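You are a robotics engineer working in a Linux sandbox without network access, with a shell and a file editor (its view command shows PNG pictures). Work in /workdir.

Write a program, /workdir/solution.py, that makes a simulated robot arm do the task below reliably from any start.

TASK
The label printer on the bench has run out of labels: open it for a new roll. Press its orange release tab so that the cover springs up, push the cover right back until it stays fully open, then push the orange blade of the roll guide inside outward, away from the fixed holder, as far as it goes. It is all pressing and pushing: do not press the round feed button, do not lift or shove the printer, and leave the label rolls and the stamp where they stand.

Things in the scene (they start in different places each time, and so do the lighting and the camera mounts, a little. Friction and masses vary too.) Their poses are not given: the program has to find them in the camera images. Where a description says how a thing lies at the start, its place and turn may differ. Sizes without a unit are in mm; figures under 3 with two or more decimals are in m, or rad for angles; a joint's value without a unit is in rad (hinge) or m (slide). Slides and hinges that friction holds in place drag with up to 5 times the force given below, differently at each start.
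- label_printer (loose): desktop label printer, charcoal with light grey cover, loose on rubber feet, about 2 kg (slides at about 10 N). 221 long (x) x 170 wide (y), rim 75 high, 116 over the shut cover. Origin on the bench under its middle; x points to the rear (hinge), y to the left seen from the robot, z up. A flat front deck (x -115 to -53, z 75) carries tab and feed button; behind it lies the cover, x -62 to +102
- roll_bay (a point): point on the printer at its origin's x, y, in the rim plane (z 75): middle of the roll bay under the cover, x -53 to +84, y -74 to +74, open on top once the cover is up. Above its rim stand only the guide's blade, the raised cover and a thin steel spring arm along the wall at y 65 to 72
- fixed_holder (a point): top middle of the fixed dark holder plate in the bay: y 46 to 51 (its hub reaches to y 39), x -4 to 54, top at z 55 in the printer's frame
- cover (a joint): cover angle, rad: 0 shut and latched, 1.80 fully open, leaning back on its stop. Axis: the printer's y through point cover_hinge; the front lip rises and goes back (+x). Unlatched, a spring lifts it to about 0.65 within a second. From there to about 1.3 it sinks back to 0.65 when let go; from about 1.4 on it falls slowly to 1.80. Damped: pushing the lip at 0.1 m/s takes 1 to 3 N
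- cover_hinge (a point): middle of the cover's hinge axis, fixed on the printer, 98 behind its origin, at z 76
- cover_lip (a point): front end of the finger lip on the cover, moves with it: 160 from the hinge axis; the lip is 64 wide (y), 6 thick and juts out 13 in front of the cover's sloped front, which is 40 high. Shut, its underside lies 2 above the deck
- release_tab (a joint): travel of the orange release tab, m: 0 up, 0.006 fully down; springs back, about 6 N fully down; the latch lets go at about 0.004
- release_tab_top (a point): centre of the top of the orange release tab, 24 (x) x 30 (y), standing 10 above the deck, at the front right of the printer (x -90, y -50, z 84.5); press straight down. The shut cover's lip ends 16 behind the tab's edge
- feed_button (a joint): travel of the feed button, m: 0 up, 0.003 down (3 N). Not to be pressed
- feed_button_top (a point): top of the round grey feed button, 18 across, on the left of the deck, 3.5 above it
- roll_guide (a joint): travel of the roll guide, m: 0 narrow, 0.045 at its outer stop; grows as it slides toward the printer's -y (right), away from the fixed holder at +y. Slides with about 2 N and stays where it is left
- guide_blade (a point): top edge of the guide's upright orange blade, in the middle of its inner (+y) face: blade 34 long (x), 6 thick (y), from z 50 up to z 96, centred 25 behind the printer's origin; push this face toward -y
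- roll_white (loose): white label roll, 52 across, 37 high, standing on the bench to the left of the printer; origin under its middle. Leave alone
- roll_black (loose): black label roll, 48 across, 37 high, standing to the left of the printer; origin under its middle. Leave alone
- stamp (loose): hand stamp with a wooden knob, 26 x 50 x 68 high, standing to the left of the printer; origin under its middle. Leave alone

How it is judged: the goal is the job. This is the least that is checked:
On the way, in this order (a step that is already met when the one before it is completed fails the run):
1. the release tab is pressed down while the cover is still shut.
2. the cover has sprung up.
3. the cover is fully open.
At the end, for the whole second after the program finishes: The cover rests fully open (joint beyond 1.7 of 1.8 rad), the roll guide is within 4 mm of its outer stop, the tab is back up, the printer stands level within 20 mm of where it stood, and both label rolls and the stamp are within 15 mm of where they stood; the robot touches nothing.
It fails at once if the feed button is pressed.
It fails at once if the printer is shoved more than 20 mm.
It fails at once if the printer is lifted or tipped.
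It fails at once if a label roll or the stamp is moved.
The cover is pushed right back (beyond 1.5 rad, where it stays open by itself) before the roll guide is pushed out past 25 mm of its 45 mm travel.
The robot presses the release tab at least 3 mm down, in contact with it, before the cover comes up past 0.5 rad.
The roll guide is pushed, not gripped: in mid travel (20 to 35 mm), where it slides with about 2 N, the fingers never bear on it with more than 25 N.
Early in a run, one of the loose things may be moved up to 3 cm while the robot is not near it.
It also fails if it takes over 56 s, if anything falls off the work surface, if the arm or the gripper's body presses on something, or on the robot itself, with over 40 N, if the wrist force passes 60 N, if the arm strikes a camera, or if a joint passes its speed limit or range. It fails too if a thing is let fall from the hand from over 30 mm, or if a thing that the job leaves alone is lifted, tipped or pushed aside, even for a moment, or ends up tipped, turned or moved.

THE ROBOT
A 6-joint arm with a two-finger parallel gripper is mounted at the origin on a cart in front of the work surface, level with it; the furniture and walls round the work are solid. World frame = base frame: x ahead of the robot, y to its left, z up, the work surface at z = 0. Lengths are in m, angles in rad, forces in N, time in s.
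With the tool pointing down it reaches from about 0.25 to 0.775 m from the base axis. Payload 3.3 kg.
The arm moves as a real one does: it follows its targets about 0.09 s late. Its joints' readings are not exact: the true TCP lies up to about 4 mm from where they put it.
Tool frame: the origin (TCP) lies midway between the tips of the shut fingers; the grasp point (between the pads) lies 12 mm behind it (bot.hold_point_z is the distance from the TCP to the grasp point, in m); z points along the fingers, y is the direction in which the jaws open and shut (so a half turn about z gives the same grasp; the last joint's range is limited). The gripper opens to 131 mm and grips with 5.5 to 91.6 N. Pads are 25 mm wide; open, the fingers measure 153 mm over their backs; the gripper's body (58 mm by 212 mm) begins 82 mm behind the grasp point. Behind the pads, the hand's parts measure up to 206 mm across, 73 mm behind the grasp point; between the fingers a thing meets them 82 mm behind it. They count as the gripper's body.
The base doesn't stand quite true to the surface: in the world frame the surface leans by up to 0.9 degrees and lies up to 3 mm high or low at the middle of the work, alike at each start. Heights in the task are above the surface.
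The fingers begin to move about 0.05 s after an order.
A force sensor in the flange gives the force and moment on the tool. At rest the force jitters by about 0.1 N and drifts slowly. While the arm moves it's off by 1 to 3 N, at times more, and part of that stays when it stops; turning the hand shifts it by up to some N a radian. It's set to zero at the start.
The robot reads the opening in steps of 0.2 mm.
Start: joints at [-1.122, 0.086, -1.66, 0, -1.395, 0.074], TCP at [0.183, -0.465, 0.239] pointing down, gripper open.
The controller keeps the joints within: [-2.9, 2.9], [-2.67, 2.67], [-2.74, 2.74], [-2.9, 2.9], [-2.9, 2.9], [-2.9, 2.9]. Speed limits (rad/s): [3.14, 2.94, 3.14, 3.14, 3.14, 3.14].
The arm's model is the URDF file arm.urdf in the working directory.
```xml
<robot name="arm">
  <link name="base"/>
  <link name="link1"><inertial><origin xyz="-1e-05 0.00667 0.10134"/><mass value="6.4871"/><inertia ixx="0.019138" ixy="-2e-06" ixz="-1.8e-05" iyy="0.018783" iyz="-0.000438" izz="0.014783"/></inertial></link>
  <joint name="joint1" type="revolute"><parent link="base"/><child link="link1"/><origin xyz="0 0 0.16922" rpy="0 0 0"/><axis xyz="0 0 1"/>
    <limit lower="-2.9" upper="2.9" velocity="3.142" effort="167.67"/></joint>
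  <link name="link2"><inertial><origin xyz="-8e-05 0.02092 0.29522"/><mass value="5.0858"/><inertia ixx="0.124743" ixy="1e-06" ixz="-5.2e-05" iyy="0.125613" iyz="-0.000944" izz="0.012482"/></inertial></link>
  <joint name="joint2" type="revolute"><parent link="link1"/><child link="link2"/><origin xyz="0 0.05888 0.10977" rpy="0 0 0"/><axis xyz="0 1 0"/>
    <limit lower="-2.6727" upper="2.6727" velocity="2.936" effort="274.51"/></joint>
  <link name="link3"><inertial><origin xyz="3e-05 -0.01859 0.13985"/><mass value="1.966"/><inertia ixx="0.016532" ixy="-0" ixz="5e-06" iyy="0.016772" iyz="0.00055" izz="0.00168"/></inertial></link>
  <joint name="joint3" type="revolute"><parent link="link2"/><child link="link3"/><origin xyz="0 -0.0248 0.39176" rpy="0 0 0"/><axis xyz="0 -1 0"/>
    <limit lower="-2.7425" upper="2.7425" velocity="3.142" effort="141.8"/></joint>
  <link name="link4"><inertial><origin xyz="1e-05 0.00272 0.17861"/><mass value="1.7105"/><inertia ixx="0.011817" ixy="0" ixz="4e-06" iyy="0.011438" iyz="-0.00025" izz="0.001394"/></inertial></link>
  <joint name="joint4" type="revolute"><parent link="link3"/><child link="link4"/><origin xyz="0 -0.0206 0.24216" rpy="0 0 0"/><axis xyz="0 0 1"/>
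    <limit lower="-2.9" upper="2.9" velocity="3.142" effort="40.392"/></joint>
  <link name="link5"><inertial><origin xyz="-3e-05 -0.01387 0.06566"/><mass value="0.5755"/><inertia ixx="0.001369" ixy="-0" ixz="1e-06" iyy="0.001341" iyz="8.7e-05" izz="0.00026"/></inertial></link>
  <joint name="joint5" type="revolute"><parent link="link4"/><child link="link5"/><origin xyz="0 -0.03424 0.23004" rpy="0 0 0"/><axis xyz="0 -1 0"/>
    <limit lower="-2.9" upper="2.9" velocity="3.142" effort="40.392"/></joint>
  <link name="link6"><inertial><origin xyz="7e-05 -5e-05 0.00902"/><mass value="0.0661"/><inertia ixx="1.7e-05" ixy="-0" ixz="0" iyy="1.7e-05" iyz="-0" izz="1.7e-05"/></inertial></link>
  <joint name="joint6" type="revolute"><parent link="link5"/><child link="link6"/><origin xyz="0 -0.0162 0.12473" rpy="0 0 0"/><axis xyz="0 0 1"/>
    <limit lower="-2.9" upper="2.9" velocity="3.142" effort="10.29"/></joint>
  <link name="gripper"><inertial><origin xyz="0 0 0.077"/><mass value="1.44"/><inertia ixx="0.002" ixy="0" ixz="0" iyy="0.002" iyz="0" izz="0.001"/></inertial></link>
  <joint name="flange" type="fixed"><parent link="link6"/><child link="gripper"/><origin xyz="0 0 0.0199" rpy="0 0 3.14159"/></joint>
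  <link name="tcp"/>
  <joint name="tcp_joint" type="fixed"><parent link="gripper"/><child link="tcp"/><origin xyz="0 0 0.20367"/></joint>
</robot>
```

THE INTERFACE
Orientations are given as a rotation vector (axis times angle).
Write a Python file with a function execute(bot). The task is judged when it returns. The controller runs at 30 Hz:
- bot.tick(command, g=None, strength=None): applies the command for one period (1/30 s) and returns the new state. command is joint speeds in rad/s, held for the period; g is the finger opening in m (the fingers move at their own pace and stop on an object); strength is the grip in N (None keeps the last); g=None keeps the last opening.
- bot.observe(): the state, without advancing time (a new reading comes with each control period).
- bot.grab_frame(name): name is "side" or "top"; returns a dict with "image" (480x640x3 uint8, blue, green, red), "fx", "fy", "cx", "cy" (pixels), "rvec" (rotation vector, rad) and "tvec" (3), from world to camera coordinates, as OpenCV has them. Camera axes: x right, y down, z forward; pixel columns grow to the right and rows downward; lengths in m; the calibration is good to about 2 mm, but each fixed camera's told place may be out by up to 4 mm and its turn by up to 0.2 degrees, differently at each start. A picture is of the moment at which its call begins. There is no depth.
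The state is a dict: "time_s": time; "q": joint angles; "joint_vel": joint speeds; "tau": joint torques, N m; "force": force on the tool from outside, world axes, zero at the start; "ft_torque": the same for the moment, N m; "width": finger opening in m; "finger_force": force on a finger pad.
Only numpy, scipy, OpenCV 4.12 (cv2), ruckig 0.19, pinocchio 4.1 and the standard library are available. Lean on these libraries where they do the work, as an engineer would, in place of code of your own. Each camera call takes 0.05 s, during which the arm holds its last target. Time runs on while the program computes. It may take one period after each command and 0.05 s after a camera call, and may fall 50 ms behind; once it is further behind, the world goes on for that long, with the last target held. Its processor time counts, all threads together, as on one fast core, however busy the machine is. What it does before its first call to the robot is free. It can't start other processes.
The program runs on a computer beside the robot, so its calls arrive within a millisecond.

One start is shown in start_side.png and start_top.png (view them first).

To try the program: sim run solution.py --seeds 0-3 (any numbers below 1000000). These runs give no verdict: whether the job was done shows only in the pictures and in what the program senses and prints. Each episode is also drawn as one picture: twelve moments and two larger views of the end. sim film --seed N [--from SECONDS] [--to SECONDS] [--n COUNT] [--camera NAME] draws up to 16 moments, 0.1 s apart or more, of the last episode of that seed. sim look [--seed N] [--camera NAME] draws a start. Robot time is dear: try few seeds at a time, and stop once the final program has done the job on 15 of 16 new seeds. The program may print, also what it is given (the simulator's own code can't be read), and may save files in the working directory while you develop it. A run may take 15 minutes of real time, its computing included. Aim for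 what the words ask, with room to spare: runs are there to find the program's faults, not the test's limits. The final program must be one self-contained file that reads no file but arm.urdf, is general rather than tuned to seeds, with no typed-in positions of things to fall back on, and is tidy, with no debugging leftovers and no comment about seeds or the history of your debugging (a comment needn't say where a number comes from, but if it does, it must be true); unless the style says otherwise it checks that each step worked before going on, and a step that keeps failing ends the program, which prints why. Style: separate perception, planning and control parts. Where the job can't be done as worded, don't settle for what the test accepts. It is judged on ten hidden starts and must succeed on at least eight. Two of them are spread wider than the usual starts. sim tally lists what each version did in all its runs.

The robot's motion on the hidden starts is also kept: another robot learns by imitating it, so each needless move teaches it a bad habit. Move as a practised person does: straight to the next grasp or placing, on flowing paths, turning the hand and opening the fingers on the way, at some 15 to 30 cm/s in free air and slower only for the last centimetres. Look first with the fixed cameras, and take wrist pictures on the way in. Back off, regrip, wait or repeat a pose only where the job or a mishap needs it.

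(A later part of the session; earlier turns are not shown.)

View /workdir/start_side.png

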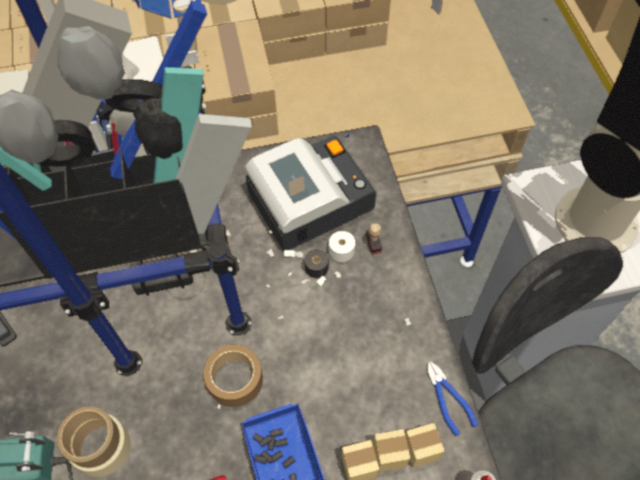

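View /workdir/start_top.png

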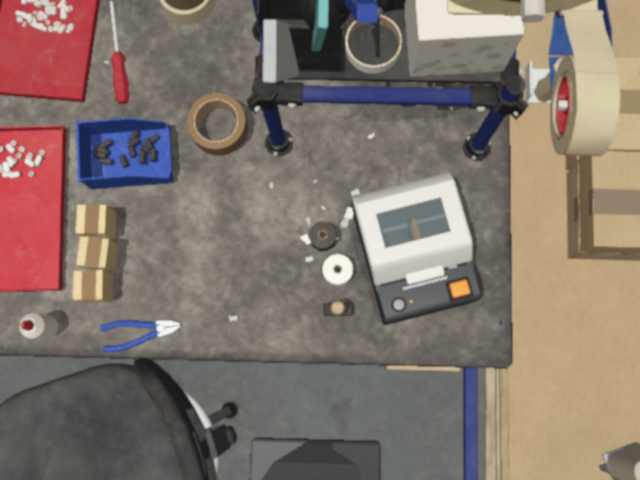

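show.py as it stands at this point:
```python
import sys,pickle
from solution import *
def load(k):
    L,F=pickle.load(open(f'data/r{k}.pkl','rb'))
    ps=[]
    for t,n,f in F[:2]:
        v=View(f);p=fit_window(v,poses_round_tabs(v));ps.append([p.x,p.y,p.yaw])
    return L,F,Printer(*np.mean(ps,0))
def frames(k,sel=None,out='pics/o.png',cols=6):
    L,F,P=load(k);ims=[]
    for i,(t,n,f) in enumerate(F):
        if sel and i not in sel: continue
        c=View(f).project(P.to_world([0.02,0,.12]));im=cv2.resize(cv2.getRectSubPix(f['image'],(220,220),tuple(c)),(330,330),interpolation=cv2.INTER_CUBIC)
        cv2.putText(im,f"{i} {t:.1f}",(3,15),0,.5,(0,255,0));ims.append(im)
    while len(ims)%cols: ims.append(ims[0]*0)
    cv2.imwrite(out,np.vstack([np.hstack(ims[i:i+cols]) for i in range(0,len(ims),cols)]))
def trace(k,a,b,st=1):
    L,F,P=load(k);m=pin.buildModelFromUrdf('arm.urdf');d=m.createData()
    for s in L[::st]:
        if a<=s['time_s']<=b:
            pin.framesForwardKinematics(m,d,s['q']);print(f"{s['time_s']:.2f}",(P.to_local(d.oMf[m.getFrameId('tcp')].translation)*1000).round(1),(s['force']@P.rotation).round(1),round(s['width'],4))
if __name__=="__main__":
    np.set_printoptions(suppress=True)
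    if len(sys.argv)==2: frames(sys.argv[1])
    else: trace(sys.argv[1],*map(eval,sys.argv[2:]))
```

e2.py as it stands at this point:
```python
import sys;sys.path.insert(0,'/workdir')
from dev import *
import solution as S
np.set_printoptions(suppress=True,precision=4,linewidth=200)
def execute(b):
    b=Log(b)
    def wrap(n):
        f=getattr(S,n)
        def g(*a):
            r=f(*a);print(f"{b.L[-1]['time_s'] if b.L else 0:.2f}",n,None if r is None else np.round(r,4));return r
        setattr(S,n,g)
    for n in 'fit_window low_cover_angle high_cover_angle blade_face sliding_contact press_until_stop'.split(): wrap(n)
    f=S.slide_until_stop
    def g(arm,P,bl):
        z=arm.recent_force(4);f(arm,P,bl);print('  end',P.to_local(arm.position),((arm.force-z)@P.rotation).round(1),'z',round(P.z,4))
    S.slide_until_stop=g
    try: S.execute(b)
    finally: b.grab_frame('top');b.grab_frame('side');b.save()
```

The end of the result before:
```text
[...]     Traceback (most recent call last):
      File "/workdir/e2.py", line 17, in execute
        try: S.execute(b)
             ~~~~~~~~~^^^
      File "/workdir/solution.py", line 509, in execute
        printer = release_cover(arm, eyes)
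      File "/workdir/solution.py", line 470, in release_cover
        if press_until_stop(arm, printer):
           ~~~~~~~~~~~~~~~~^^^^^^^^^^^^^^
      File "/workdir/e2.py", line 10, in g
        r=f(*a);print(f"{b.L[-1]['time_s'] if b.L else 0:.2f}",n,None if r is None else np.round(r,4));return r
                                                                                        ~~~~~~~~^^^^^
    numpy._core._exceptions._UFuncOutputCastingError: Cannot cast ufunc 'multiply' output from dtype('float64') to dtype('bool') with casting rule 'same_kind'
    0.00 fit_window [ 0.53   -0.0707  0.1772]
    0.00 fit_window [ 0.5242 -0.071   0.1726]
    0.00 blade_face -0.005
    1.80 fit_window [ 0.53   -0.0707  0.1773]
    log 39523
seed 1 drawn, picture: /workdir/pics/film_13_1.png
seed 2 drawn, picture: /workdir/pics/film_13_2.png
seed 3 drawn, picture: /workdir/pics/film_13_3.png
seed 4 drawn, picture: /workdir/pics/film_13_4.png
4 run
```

```bash
cd /workdir; sed -i 's/np.round(r,4)/np.round(np.array(r,float),4)/' e2.py; sim run e2.py --seeds 1-4
```

```text
seed 1: ran (11.15 s)
  peaks (forces smoothed over 0.04 s; joint_speed as a share of its limit): {'wrist_N': 16.01, 'joint_speed': 0.21}
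  printed:
    0.00 fit_window [ 0.5711 -0.0991 -0.2029]
    0.00 fit_window [ 0.5685 -0.0936 -0.2001]
    0.00 blade_face -0.005
    1.87 fit_window [ 0.5711 -0.0991 -0.2028]
    3.52 press_until_stop 1.0
    4.05 low_cover_angle 0.62
    6.13 high_cover_angle 1.63
    8.18 sliding_contact [-0.003   9.4599]
      end [ 0.0287 -0.0327  0.0834] [ 1.5 12.8 10.8] z -0.0016
    9.65 blade_face -0.043
    9.65 high_cover_angle 1.78
    Done: the cover is open and the roll guide is at its outer stop.
    log 50871
seed 2: ran (11.68 s)
  peaks (forces smoothed over 0.04 s; joint_speed as a share of its limit): {'wrist_N': 17.91, 'joint_speed': 0.23}
  printed:
    0.00 fit_window [ 0.5221  0.0078 -0.0676]
    0.00 fit_window [ 0.5185  0.0002 -0.0704]
    0.00 blade_face -0.001
    2.03 fit_window [ 0.5221  0.0078 -0.0674]
    3.75 press_until_stop 1.0
    4.28 low_cover_angle 0.62
    6.37 high_cover_angle 1.67
    8.45 sliding_contact [-0.005   5.8574]
      end [ 0.0286 -0.0363  0.0819] [0.  9.3 8.3] z -0.0026
    10.18 blade_face -0.0425
    10.18 high_cover_angle 1.775
    Done: the cover is open and the roll guide is at its outer stop.
    log 82129
seed 3: ran (11.65 s)
  peaks (forces smoothed over 0.04 s; joint_speed as a share of its limit): {'wrist_N': 17.78, 'joint_speed': 0.22}
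  printed:
    0.00 fit_window [0.5257 0.02   0.2315]
    0.00 fit_window [0.5253 0.0173 0.2394]
    0.00 blade_face 0.0035
    2.03 fit_window [0.5257 0.02   0.2316]
    3.78 press_until_stop 1.0
    4.32 low_cover_angle 0.63
    6.40 high_cover_angle 1.63
    8.58 sliding_contact [-0.0162  3.2036]
      end [ 0.0284 -0.0289  0.0819] [0.7 7.1 5.6] z -0.0023
    10.15 blade_face -0.0435
    10.15 high_cover_angle 1.335
    Stopped: the cover is no longer open.
    log 29952
seed 4: ran (11.15 s)
  peaks (forces smoothed over 0.04 s; joint_speed as a share of its limit): {'wrist_N': 16.99, 'joint_speed': 0.2}
  printed:
    0.00 fit_window [ 0.53   -0.0707  0.1772]
    0.00 fit_window [ 0.5242 -0.071   0.1726]
    0.00 blade_face -0.005
    1.80 fit_window [ 0.53   -0.0707  0.1773]
    3.48 press_until_stop 1.0
    4.02 low_cover_angle 0.63
    6.10 high_cover_angle 1.615
    8.08 sliding_contact [-0.0038  4.9604]
      end [ 0.0292 -0.0324  0.083 ] [-0.4  8.1  7.8] z -0.0018
    9.65 blade_face -0.043
    9.65 high_cover_angle 1.765
    Done: the cover is open and the roll guide is at its outer stop.
    log 39523
seed 1 drawn, picture: /workdir/pics/film_17_1.png
seed 2 drawn, picture: /workdir/pics/film_17_2.png
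seed 3 drawn, picture: /workdir/pics/film_17_3.png
seed 4 drawn, picture: /workdir/pics/film_17_4.png
4 run
```

```bash
cd /workdir; cat > m.py <<'E'
from show import *
ims=[]
for k in sys.argv[1:]:
    frames(k,sel=[3,4,6,5],cols=4,out='pics/t.png');ims.append(cv2.imread('pics/t.png'))
cv2.imwrite('pics/o.png',np.vstack(ims))
E
python3 m.py 50871 82129 29952 39523; python3 show.py 50871 1.5 9.8 1 | awk 'NR%2==0 || ($1>3.3&&$1<3.75) || ($1>7&&$1<8.9)'
```

View /workdir/pics/o.png

```text
Traceback (most recent call last):
  File "/workdir/m.py", line 4, in <module>
    frames(k,sel=[3,4,6,5],cols=4,out='pics/t.png');ims.append(cv2.imread('pics/t.png'))
    ~~~~~~^^^^^^^^^^^^^^^^^^^^^^^^^^^^^^^^^^^^^^^^^
  File "/workdir/show.py", line 10, in frames
    L,F,P=load(k);ims=[]
          ~~~~^^^
  File "/workdir/show.py", line 7, in load
    v=View(f);p=fit_window(v,poses_round_tabs(v));ps.append([p.x,p.y,p.yaw])
                                                             ^^^
AttributeError: 'numpy.ndarray' object has no attribute 'x'
Traceback (most recent call last):
  File "/workdir/show.py", line 25, in <module>
    else: trace(sys.argv[1],*map(eval,sys.argv[2:]))
          ~~~~~^^^^^^^^^^^^^^^^^^^^^^^^^^^^^^^^^^^^^
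  File "/workdir/show.py", line 18, in trace
    L,F,P=load(k);m=pin.buildModelFromUrdf('arm.urdf');d=m.createData()
          ~~~~^^^
  File "/workdir/show.py", line 7, in load
    v=View(f);p=fit_window(v,poses_round_tabs(v));ps.append([p.x,p.y,p.yaw])
                                                             ^^^
AttributeError: 'numpy.ndarray' object has no attribute 'x'
```

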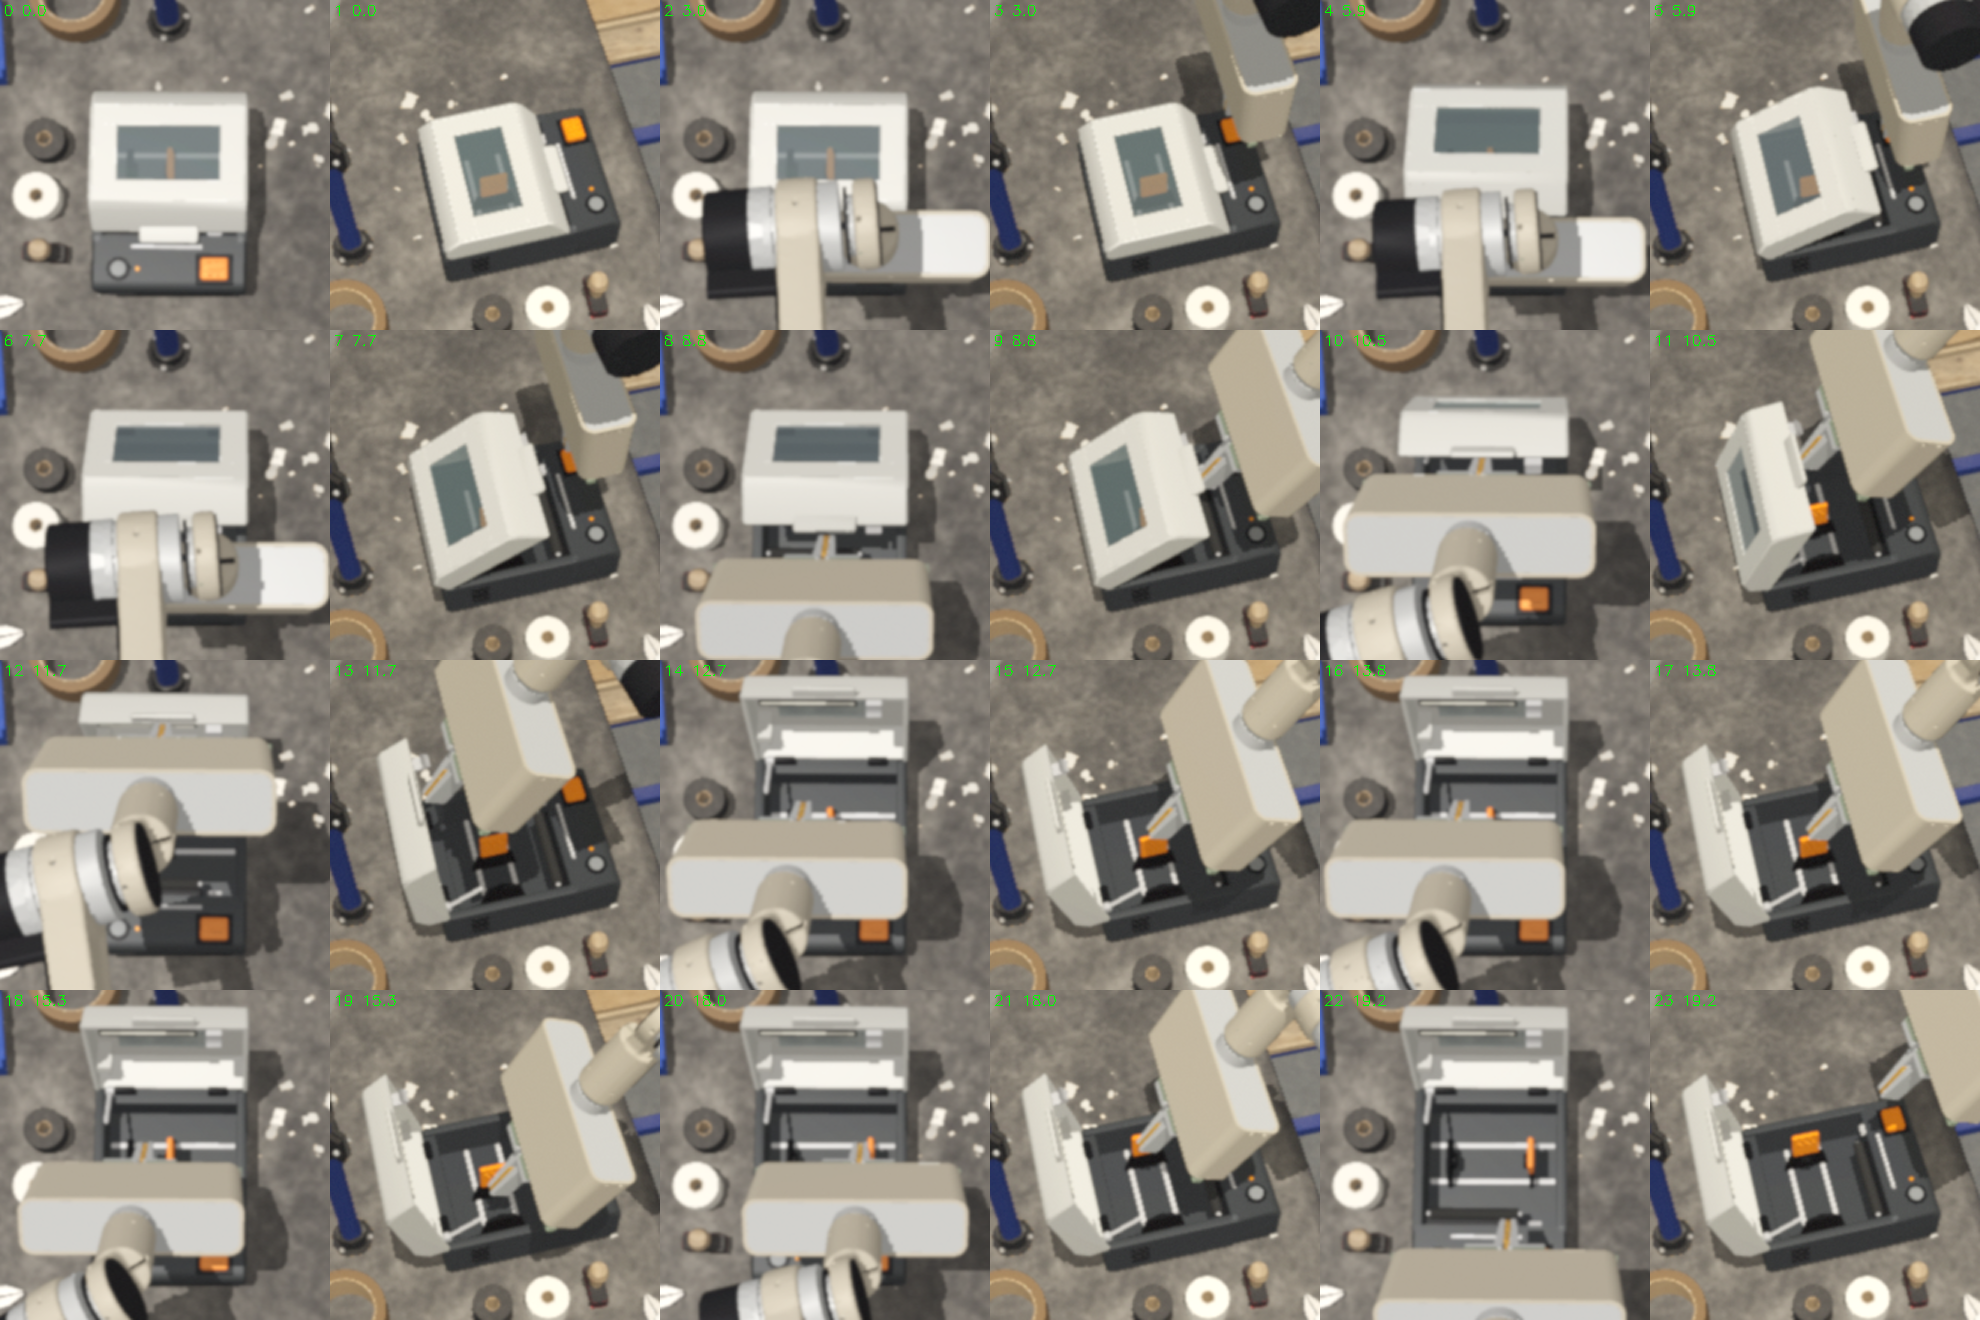

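```bash
cd /workdir; sed -i 's/ps.append(\[p.x,p.y,p.yaw\])/ps.append(p)/' show.py
python3 m.py 50871 82129 29952 39523; python3 show.py 50871 1.5 9.8 1 | awk 'NR%3==0 || ($1>3.3&&$1<3.75) || ($1>7&&$1<8.9)'
```

View /workdir/pics/o.png

```text
1.57 [-146.2 -145.4  163.4] [ 0.8  4.8 -0.9] 0.0004
1.67 [-133.9 -121.5  156.4] [-0.1  5.9 -0.2] 0.0004
1.77 [-121.7 -100.   150.1] [0.9 6.1 0.4] 0.0004
1.87 [-112.2  -83.2  143.3] [1.2 6.2 2.4] 0.0004
2.02 [-104.1  -69.   135. ] [0.3 4.9 0.3] 0.0004
2.12 [-96.9 -59.5 128.8] [1.3 6.4 0.6] 0.0004
2.22 [-91.6 -52.7 119.1] [ 2.   6.8 -0.4] 0.0004
2.32 [-88.9 -50.9 108.8] [2.6 7.  0.7] 0.0004
2.42 [-90.9 -50.9  99.4] [ 1.4  5.9 -0.1] 0.0004
2.52 [-91.7 -50.9  95.2] [0.9 6.1 0.3] 0.0004
2.62 [-91.1 -50.9  93.4] [1.6 6.4 0.9] 0.0004
2.72 [-91.  -50.9  91. ] [1.5 6.2 0.6] 0.0004
2.82 [-91.3 -50.9  88.3] [1.  6.  0.8] 0.0004
2.92 [-91.5 -50.9  85.5] [1.2 6.2 0.4] 0.0004
3.02 [-91.5 -50.9  83. ] [1.2 6.2 2.2] 0.0004
3.12 [-91.5 -50.9  80.8] [1.1 6.  3.7] 0.0004
3.22 [-91.5 -50.9  79.6] [1.  6.1 4.1] 0.0004
3.32 [-91.5 -50.9  78.7] [0.3 5.9 4.7] 0.0004
3.35 [-91.4 -50.9  78.5] [0.2 5.2 5.1] 0.0004
3.38 [-91.4 -50.9  78.2] [0.4 5.6 4.9] 0.0004
3.42 [-91.4 -50.9  77.9] [0.6 6.1 5.6] 0.0004
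3.45 [-91.4 -50.9  77.5] [0.  6.  5.7] 0.0004
3.48 [-91.5 -50.9  77.2] [0.5 5.9 5.8] 0.0004
3.52 [-91.4 -51.   76.9] [-0.8  5.7 10.5] 0.0004
3.55 [-91.5 -50.9  76.8] [-1.   6.3 15.8] 0.0004
3.58 [-91.4 -51.   76.8] [-1.4  6.7 15.9] 0.0004
3.62 [-91.5 -51.   76.8] [-1.1  7.  16.1] 0.0004
3.65 [-91.5 -51.   76.8] [-1.3  6.8 16.1] 0.0004
3.68 [-91.4 -51.   76.8] [-0.9  6.9 16.3] 0.0004
3.72 [-91.4 -51.   76.8] [-1.3  6.6 16.2] 0.0004
3.82 [-91.6 -51.   77.2] [4.8 6.7 4.2] 0.0004
3.92 [-92.5 -51.   81.4] [3.3 6.6 0.9] 0.0004
4.02 [-93.7 -50.9  89.8] [ 0.5  5.9 -1. ] 0.0004
4.17 [-86.6 -46.7 104.8] [0.7 5.6 0.6] 0.0004
4.27 [-80.2 -41.2 110. ] [1.8 5.3 0.3] 0.0004
4.37 [-74.  -33.1 116.3] [1.  5.5 2. ] 0.0004
4.47 [-66.5 -24.9 123.8] [-0.   6.2  0.8] 0.0004
4.57 [-58.7 -16.8 131.1] [0.3 6.1 1.7] 0.0004
4.67 [-51.3  -9.  138.1] [-0.3  5.7  0.8] 0.0004
4.77 [-44.7  -3.  145.7] [-1.4  6.6  1.4] 0.0004
4.87 [-37.7  -0.2 154.9] [-0.2  6.9  3.6] 0.0004
4.97 [-31.4   0.  162.1] [-5.3  5.3  2.2] 0.0004
5.07 [-21.5   0.4 172.1] [-3.9  4.2  1.6] 0.0004
5.17 [ -9.9   1.5 183.9] [-2.6  5.4  1.5] 0.0004
5.27 [  1.1   2.  193.1] [-2.5  6.7  0.7] 0.0004
5.37 [ 12.2   1.7 199.4] [-3.7  6.5  2.7] 0.0004
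5.47 [ 23.8   1.  204.4] [-4.   6.7  2.7] 0.0004
5.57 [ 35.9   0.6 208.7] [-2.4  7.6  3.6] 0.0004
5.67 [ 48.5   0.3 212.3] [-3.6  6.2  2.8] 0.0004
5.77 [ 61.2   0.1 214.9] [-4.1  7.   2.8] 0.0004
5.87 [ 74.2  -0.  216.5] [-3.4  6.7  3.3] 0.0004
5.97 [ 86.9  -0.1 216.9] [-4.7  6.1  2.9] 0.0004
6.07 [ 96.9  -0.1 216. ] [-2.2  5.9  3.5] 0.0004
6.22 [101.7  -0.1 215. ] [-3.9  6.3  2.7] 0.0004
6.32 [101.8  -0.2 215.1] [-4.   6.   2.5] 0.0004
6.42 [101.6  -0.1 214.9] [-2.8  6.   4.4] 0.0004
6.52 [ 96.1   1.2 207.4] [-2.4  5.   4.5] 0.0004
6.62 [ 85.7   6.5 191.1] [-2.6  6.5  2.8] 0.0004
6.72 [ 73.3  12.2 171.5] [-2.8  4.1  3.3] 0.0004
6.82 [ 61.8  17.6 153.6] [-2.   6.4  0.8] 0.0004
6.92 [ 51.   22.7 136.9] [-2.9  6.6  2.2] 0.0004
7.02 [ 41.8  26.9 121.2] [-1.3  6.1  2.5] 0.0004
7.05 [ 39.2  27.8 116.3] [0.4 6.8 2.3] 0.0004
7.08 [ 36.2  28.3 111.1] [-1.   6.6  3.4] 0.0004
7.12 [ 33.4  28.5 106. ] [-2.9  7.4  2.8] 0.0004
7.15 [ 31.4  28.8 101.3] [-1.9  7.5  2.3] 0.0004
7.18 [30.  29.1 97.2] [-2.2  6.7  1.3] 0.0004
7.22 [28.8 29.  93.5] [-1.2  6.9  1.5] 0.0004
7.25 [27.8 28.9 90.3] [-1.6  5.9  1.5] 0.0004
7.28 [27.  28.8 87.9] [-1.1  6.1  1.4] 0.0004
7.32 [26.5 28.3 86.1] [-1.8  6.5  1.9] 0.0004
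7.35 [26.4 27.3 85. ] [-2.1  6.3  1.9] 0.0004
7.38 [26.7 25.7 84.5] [-1.8  6.6  2.1] 0.0004
7.42 [27.2 23.9 84.5] [-1.5  6.4  1.8] 0.0004
7.45 [27.6 22.1 84.6] [-0.8  6.8  3. ] 0.0004
7.48 [27.8 20.2 84.5] [-1.2  6.7  2.6] 0.0004
7.52 [27.9 18.4 84.4] [-1.7  6.6  2.5] 0.0004
7.55 [28.  16.4 84.2] [-1.4  6.2  2.1] 0.0004
7.58 [28.1 14.5 84.1] [-1.5  6.4  2.3] 0.0004
7.62 [28.2 12.6 84. ] [-1.7  6.6  1.6] 0.0004
7.65 [28.3 10.7 83.9] [-1.   6.   2.2] 0.0004
7.68 [28.3  8.9 83.8] [-0.9  5.7  2.6] 0.0004
7.72 [28.4  7.1 83.7] [-1.   6.7  2.8] 0.0004
7.75 [28.4  5.4 83.6] [-1.1  5.7  3. ] 0.0004
7.78 [28.5  3.6 83.5] [-1.6  8.3  3. ] 0.0004
7.82 [28.6  2.5 83.4] [-3.5 14.7  6.8] 0.0004
7.85 [28.7  1.3 83.3] [-4.6 16.1  9.1] 0.0004
7.88 [28.8  0.  83.3] [-4.6 16.  11.1] 0.0004
7.92 [28.8 -1.5 83.2] [-5.6 15.4 13. ] 0.0004
7.95 [28.9 -3.1 83.2] [-4.3 15.9 13.5] 0.0004
7.98 [28.9 -4.7 83. ] [-4.3 15.5 13.3] 0.0004
8.02 [28.9 -6.4 83. ] [-4.2 16.1 13.4] 0.0004
8.05 [29.  -8.  82.9] [-4.1 16.4 11.6] 0.0004
8.08 [29.  -9.7 82.8] [-3.3 15.9 13. ] 0.0004
8.12 [ 29.  -11.3  82.7] [-3.  16.  13.2] 0.0004
8.15 [ 29.  -13.   82.6] [-2.4 15.8 13. ] 0.0004
8.18 [ 28.9 -14.7  82.5] [-1.7 16.  11.8] 0.0004
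8.22 [ 28.9 -16.3  82.4] [-1.8 16.5 12.6] 0.0004
8.25 [ 28.9 -18.   82.3] [-2.3 15.9 12.2] 0.0004
8.28 [ 28.9 -19.7  82.2] [-2.  16.  13.1] 0.0004
8.32 [ 28.9 -21.4  82.1] [-1.5 15.5 12.7] 0.0004
8.35 [ 28.8 -23.   82. ] [-0.7 15.7 13. ] 0.0004
8.38 [ 28.8 -24.7  81.9] [-0.4 15.7 12.6] 0.0004
8.42 [ 28.7 -26.3  81.8] [ 0.  15.8 12.8] 0.0004
8.45 [ 28.7 -27.8  81.8] [ 0.5 15.9 12.5] 0.0004
8.48 [ 28.7 -29.1  81.8] [ 0.2 15.7 12.2] 0.0004
8.52 [ 28.7 -30.2  81.8] [-0.5 15.4 12.6] 0.0004
8.55 [ 28.7 -31.   81.8] [-0.1 15.7 12.5] 0.0004
8.58 [ 28.7 -31.6  81.8] [ 0.  15.6 12. ] 0.0004
8.62 [ 28.8 -32.   81.9] [ 0.  15.6 12. ] 0.0004
8.65 [ 28.7 -32.3  81.8] [ 0.  15.6 11.9] 0.0004
8.68 [ 28.7 -32.6  81.8] [ 0.1 17.5 12.2] 0.0004
8.72 [ 28.7 -32.7  81.8] [-0.2 19.  12.4] 0.0004
8.75 [ 28.7 -32.7  81.8] [-0.1 19.1 12.6] 0.0004
8.78 [ 28.8 -32.7  81.9] [-1.8 18.6  8.9] 0.0004
8.82 [ 28.9 -32.6  82. ] [-3.1 17.9  6.5] 0.0004
8.85 [ 28.9 -32.7  82. ] [-3.  18.3  6. ] 0.0004
8.88 [ 28.9 -32.6  82. ] [-3.2 17.9  6.3] 0.0004
8.92 [ 28.9 -32.6  82. ] [-2.7 16.9  6.5] 0.0004
9.02 [ 28.1 -31.8  81.9] [-0.6  5.9  0.7] 0.0004
9.12 [ 24.6 -29.2  86.7] [-0.1  5.7  1.1] 0.0004
9.22 [ 16.4 -25.9  99.3] [0.1 6.6 2.1] 0.0004
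9.32 [  4.2 -24.3 114.9] [-0.9  6.4  1.4] 0.0004
9.42 [ -8.1 -23.3 130.6] [-1.7  6.6  1.8] 0.0004
9.52 [-17.8 -22.4 143.7] [-2.3  6.3  3. ] 0.0004
9.62 [-22.2 -21.9 150.1] [-1.9  6.4  3.3] 0.0004
```

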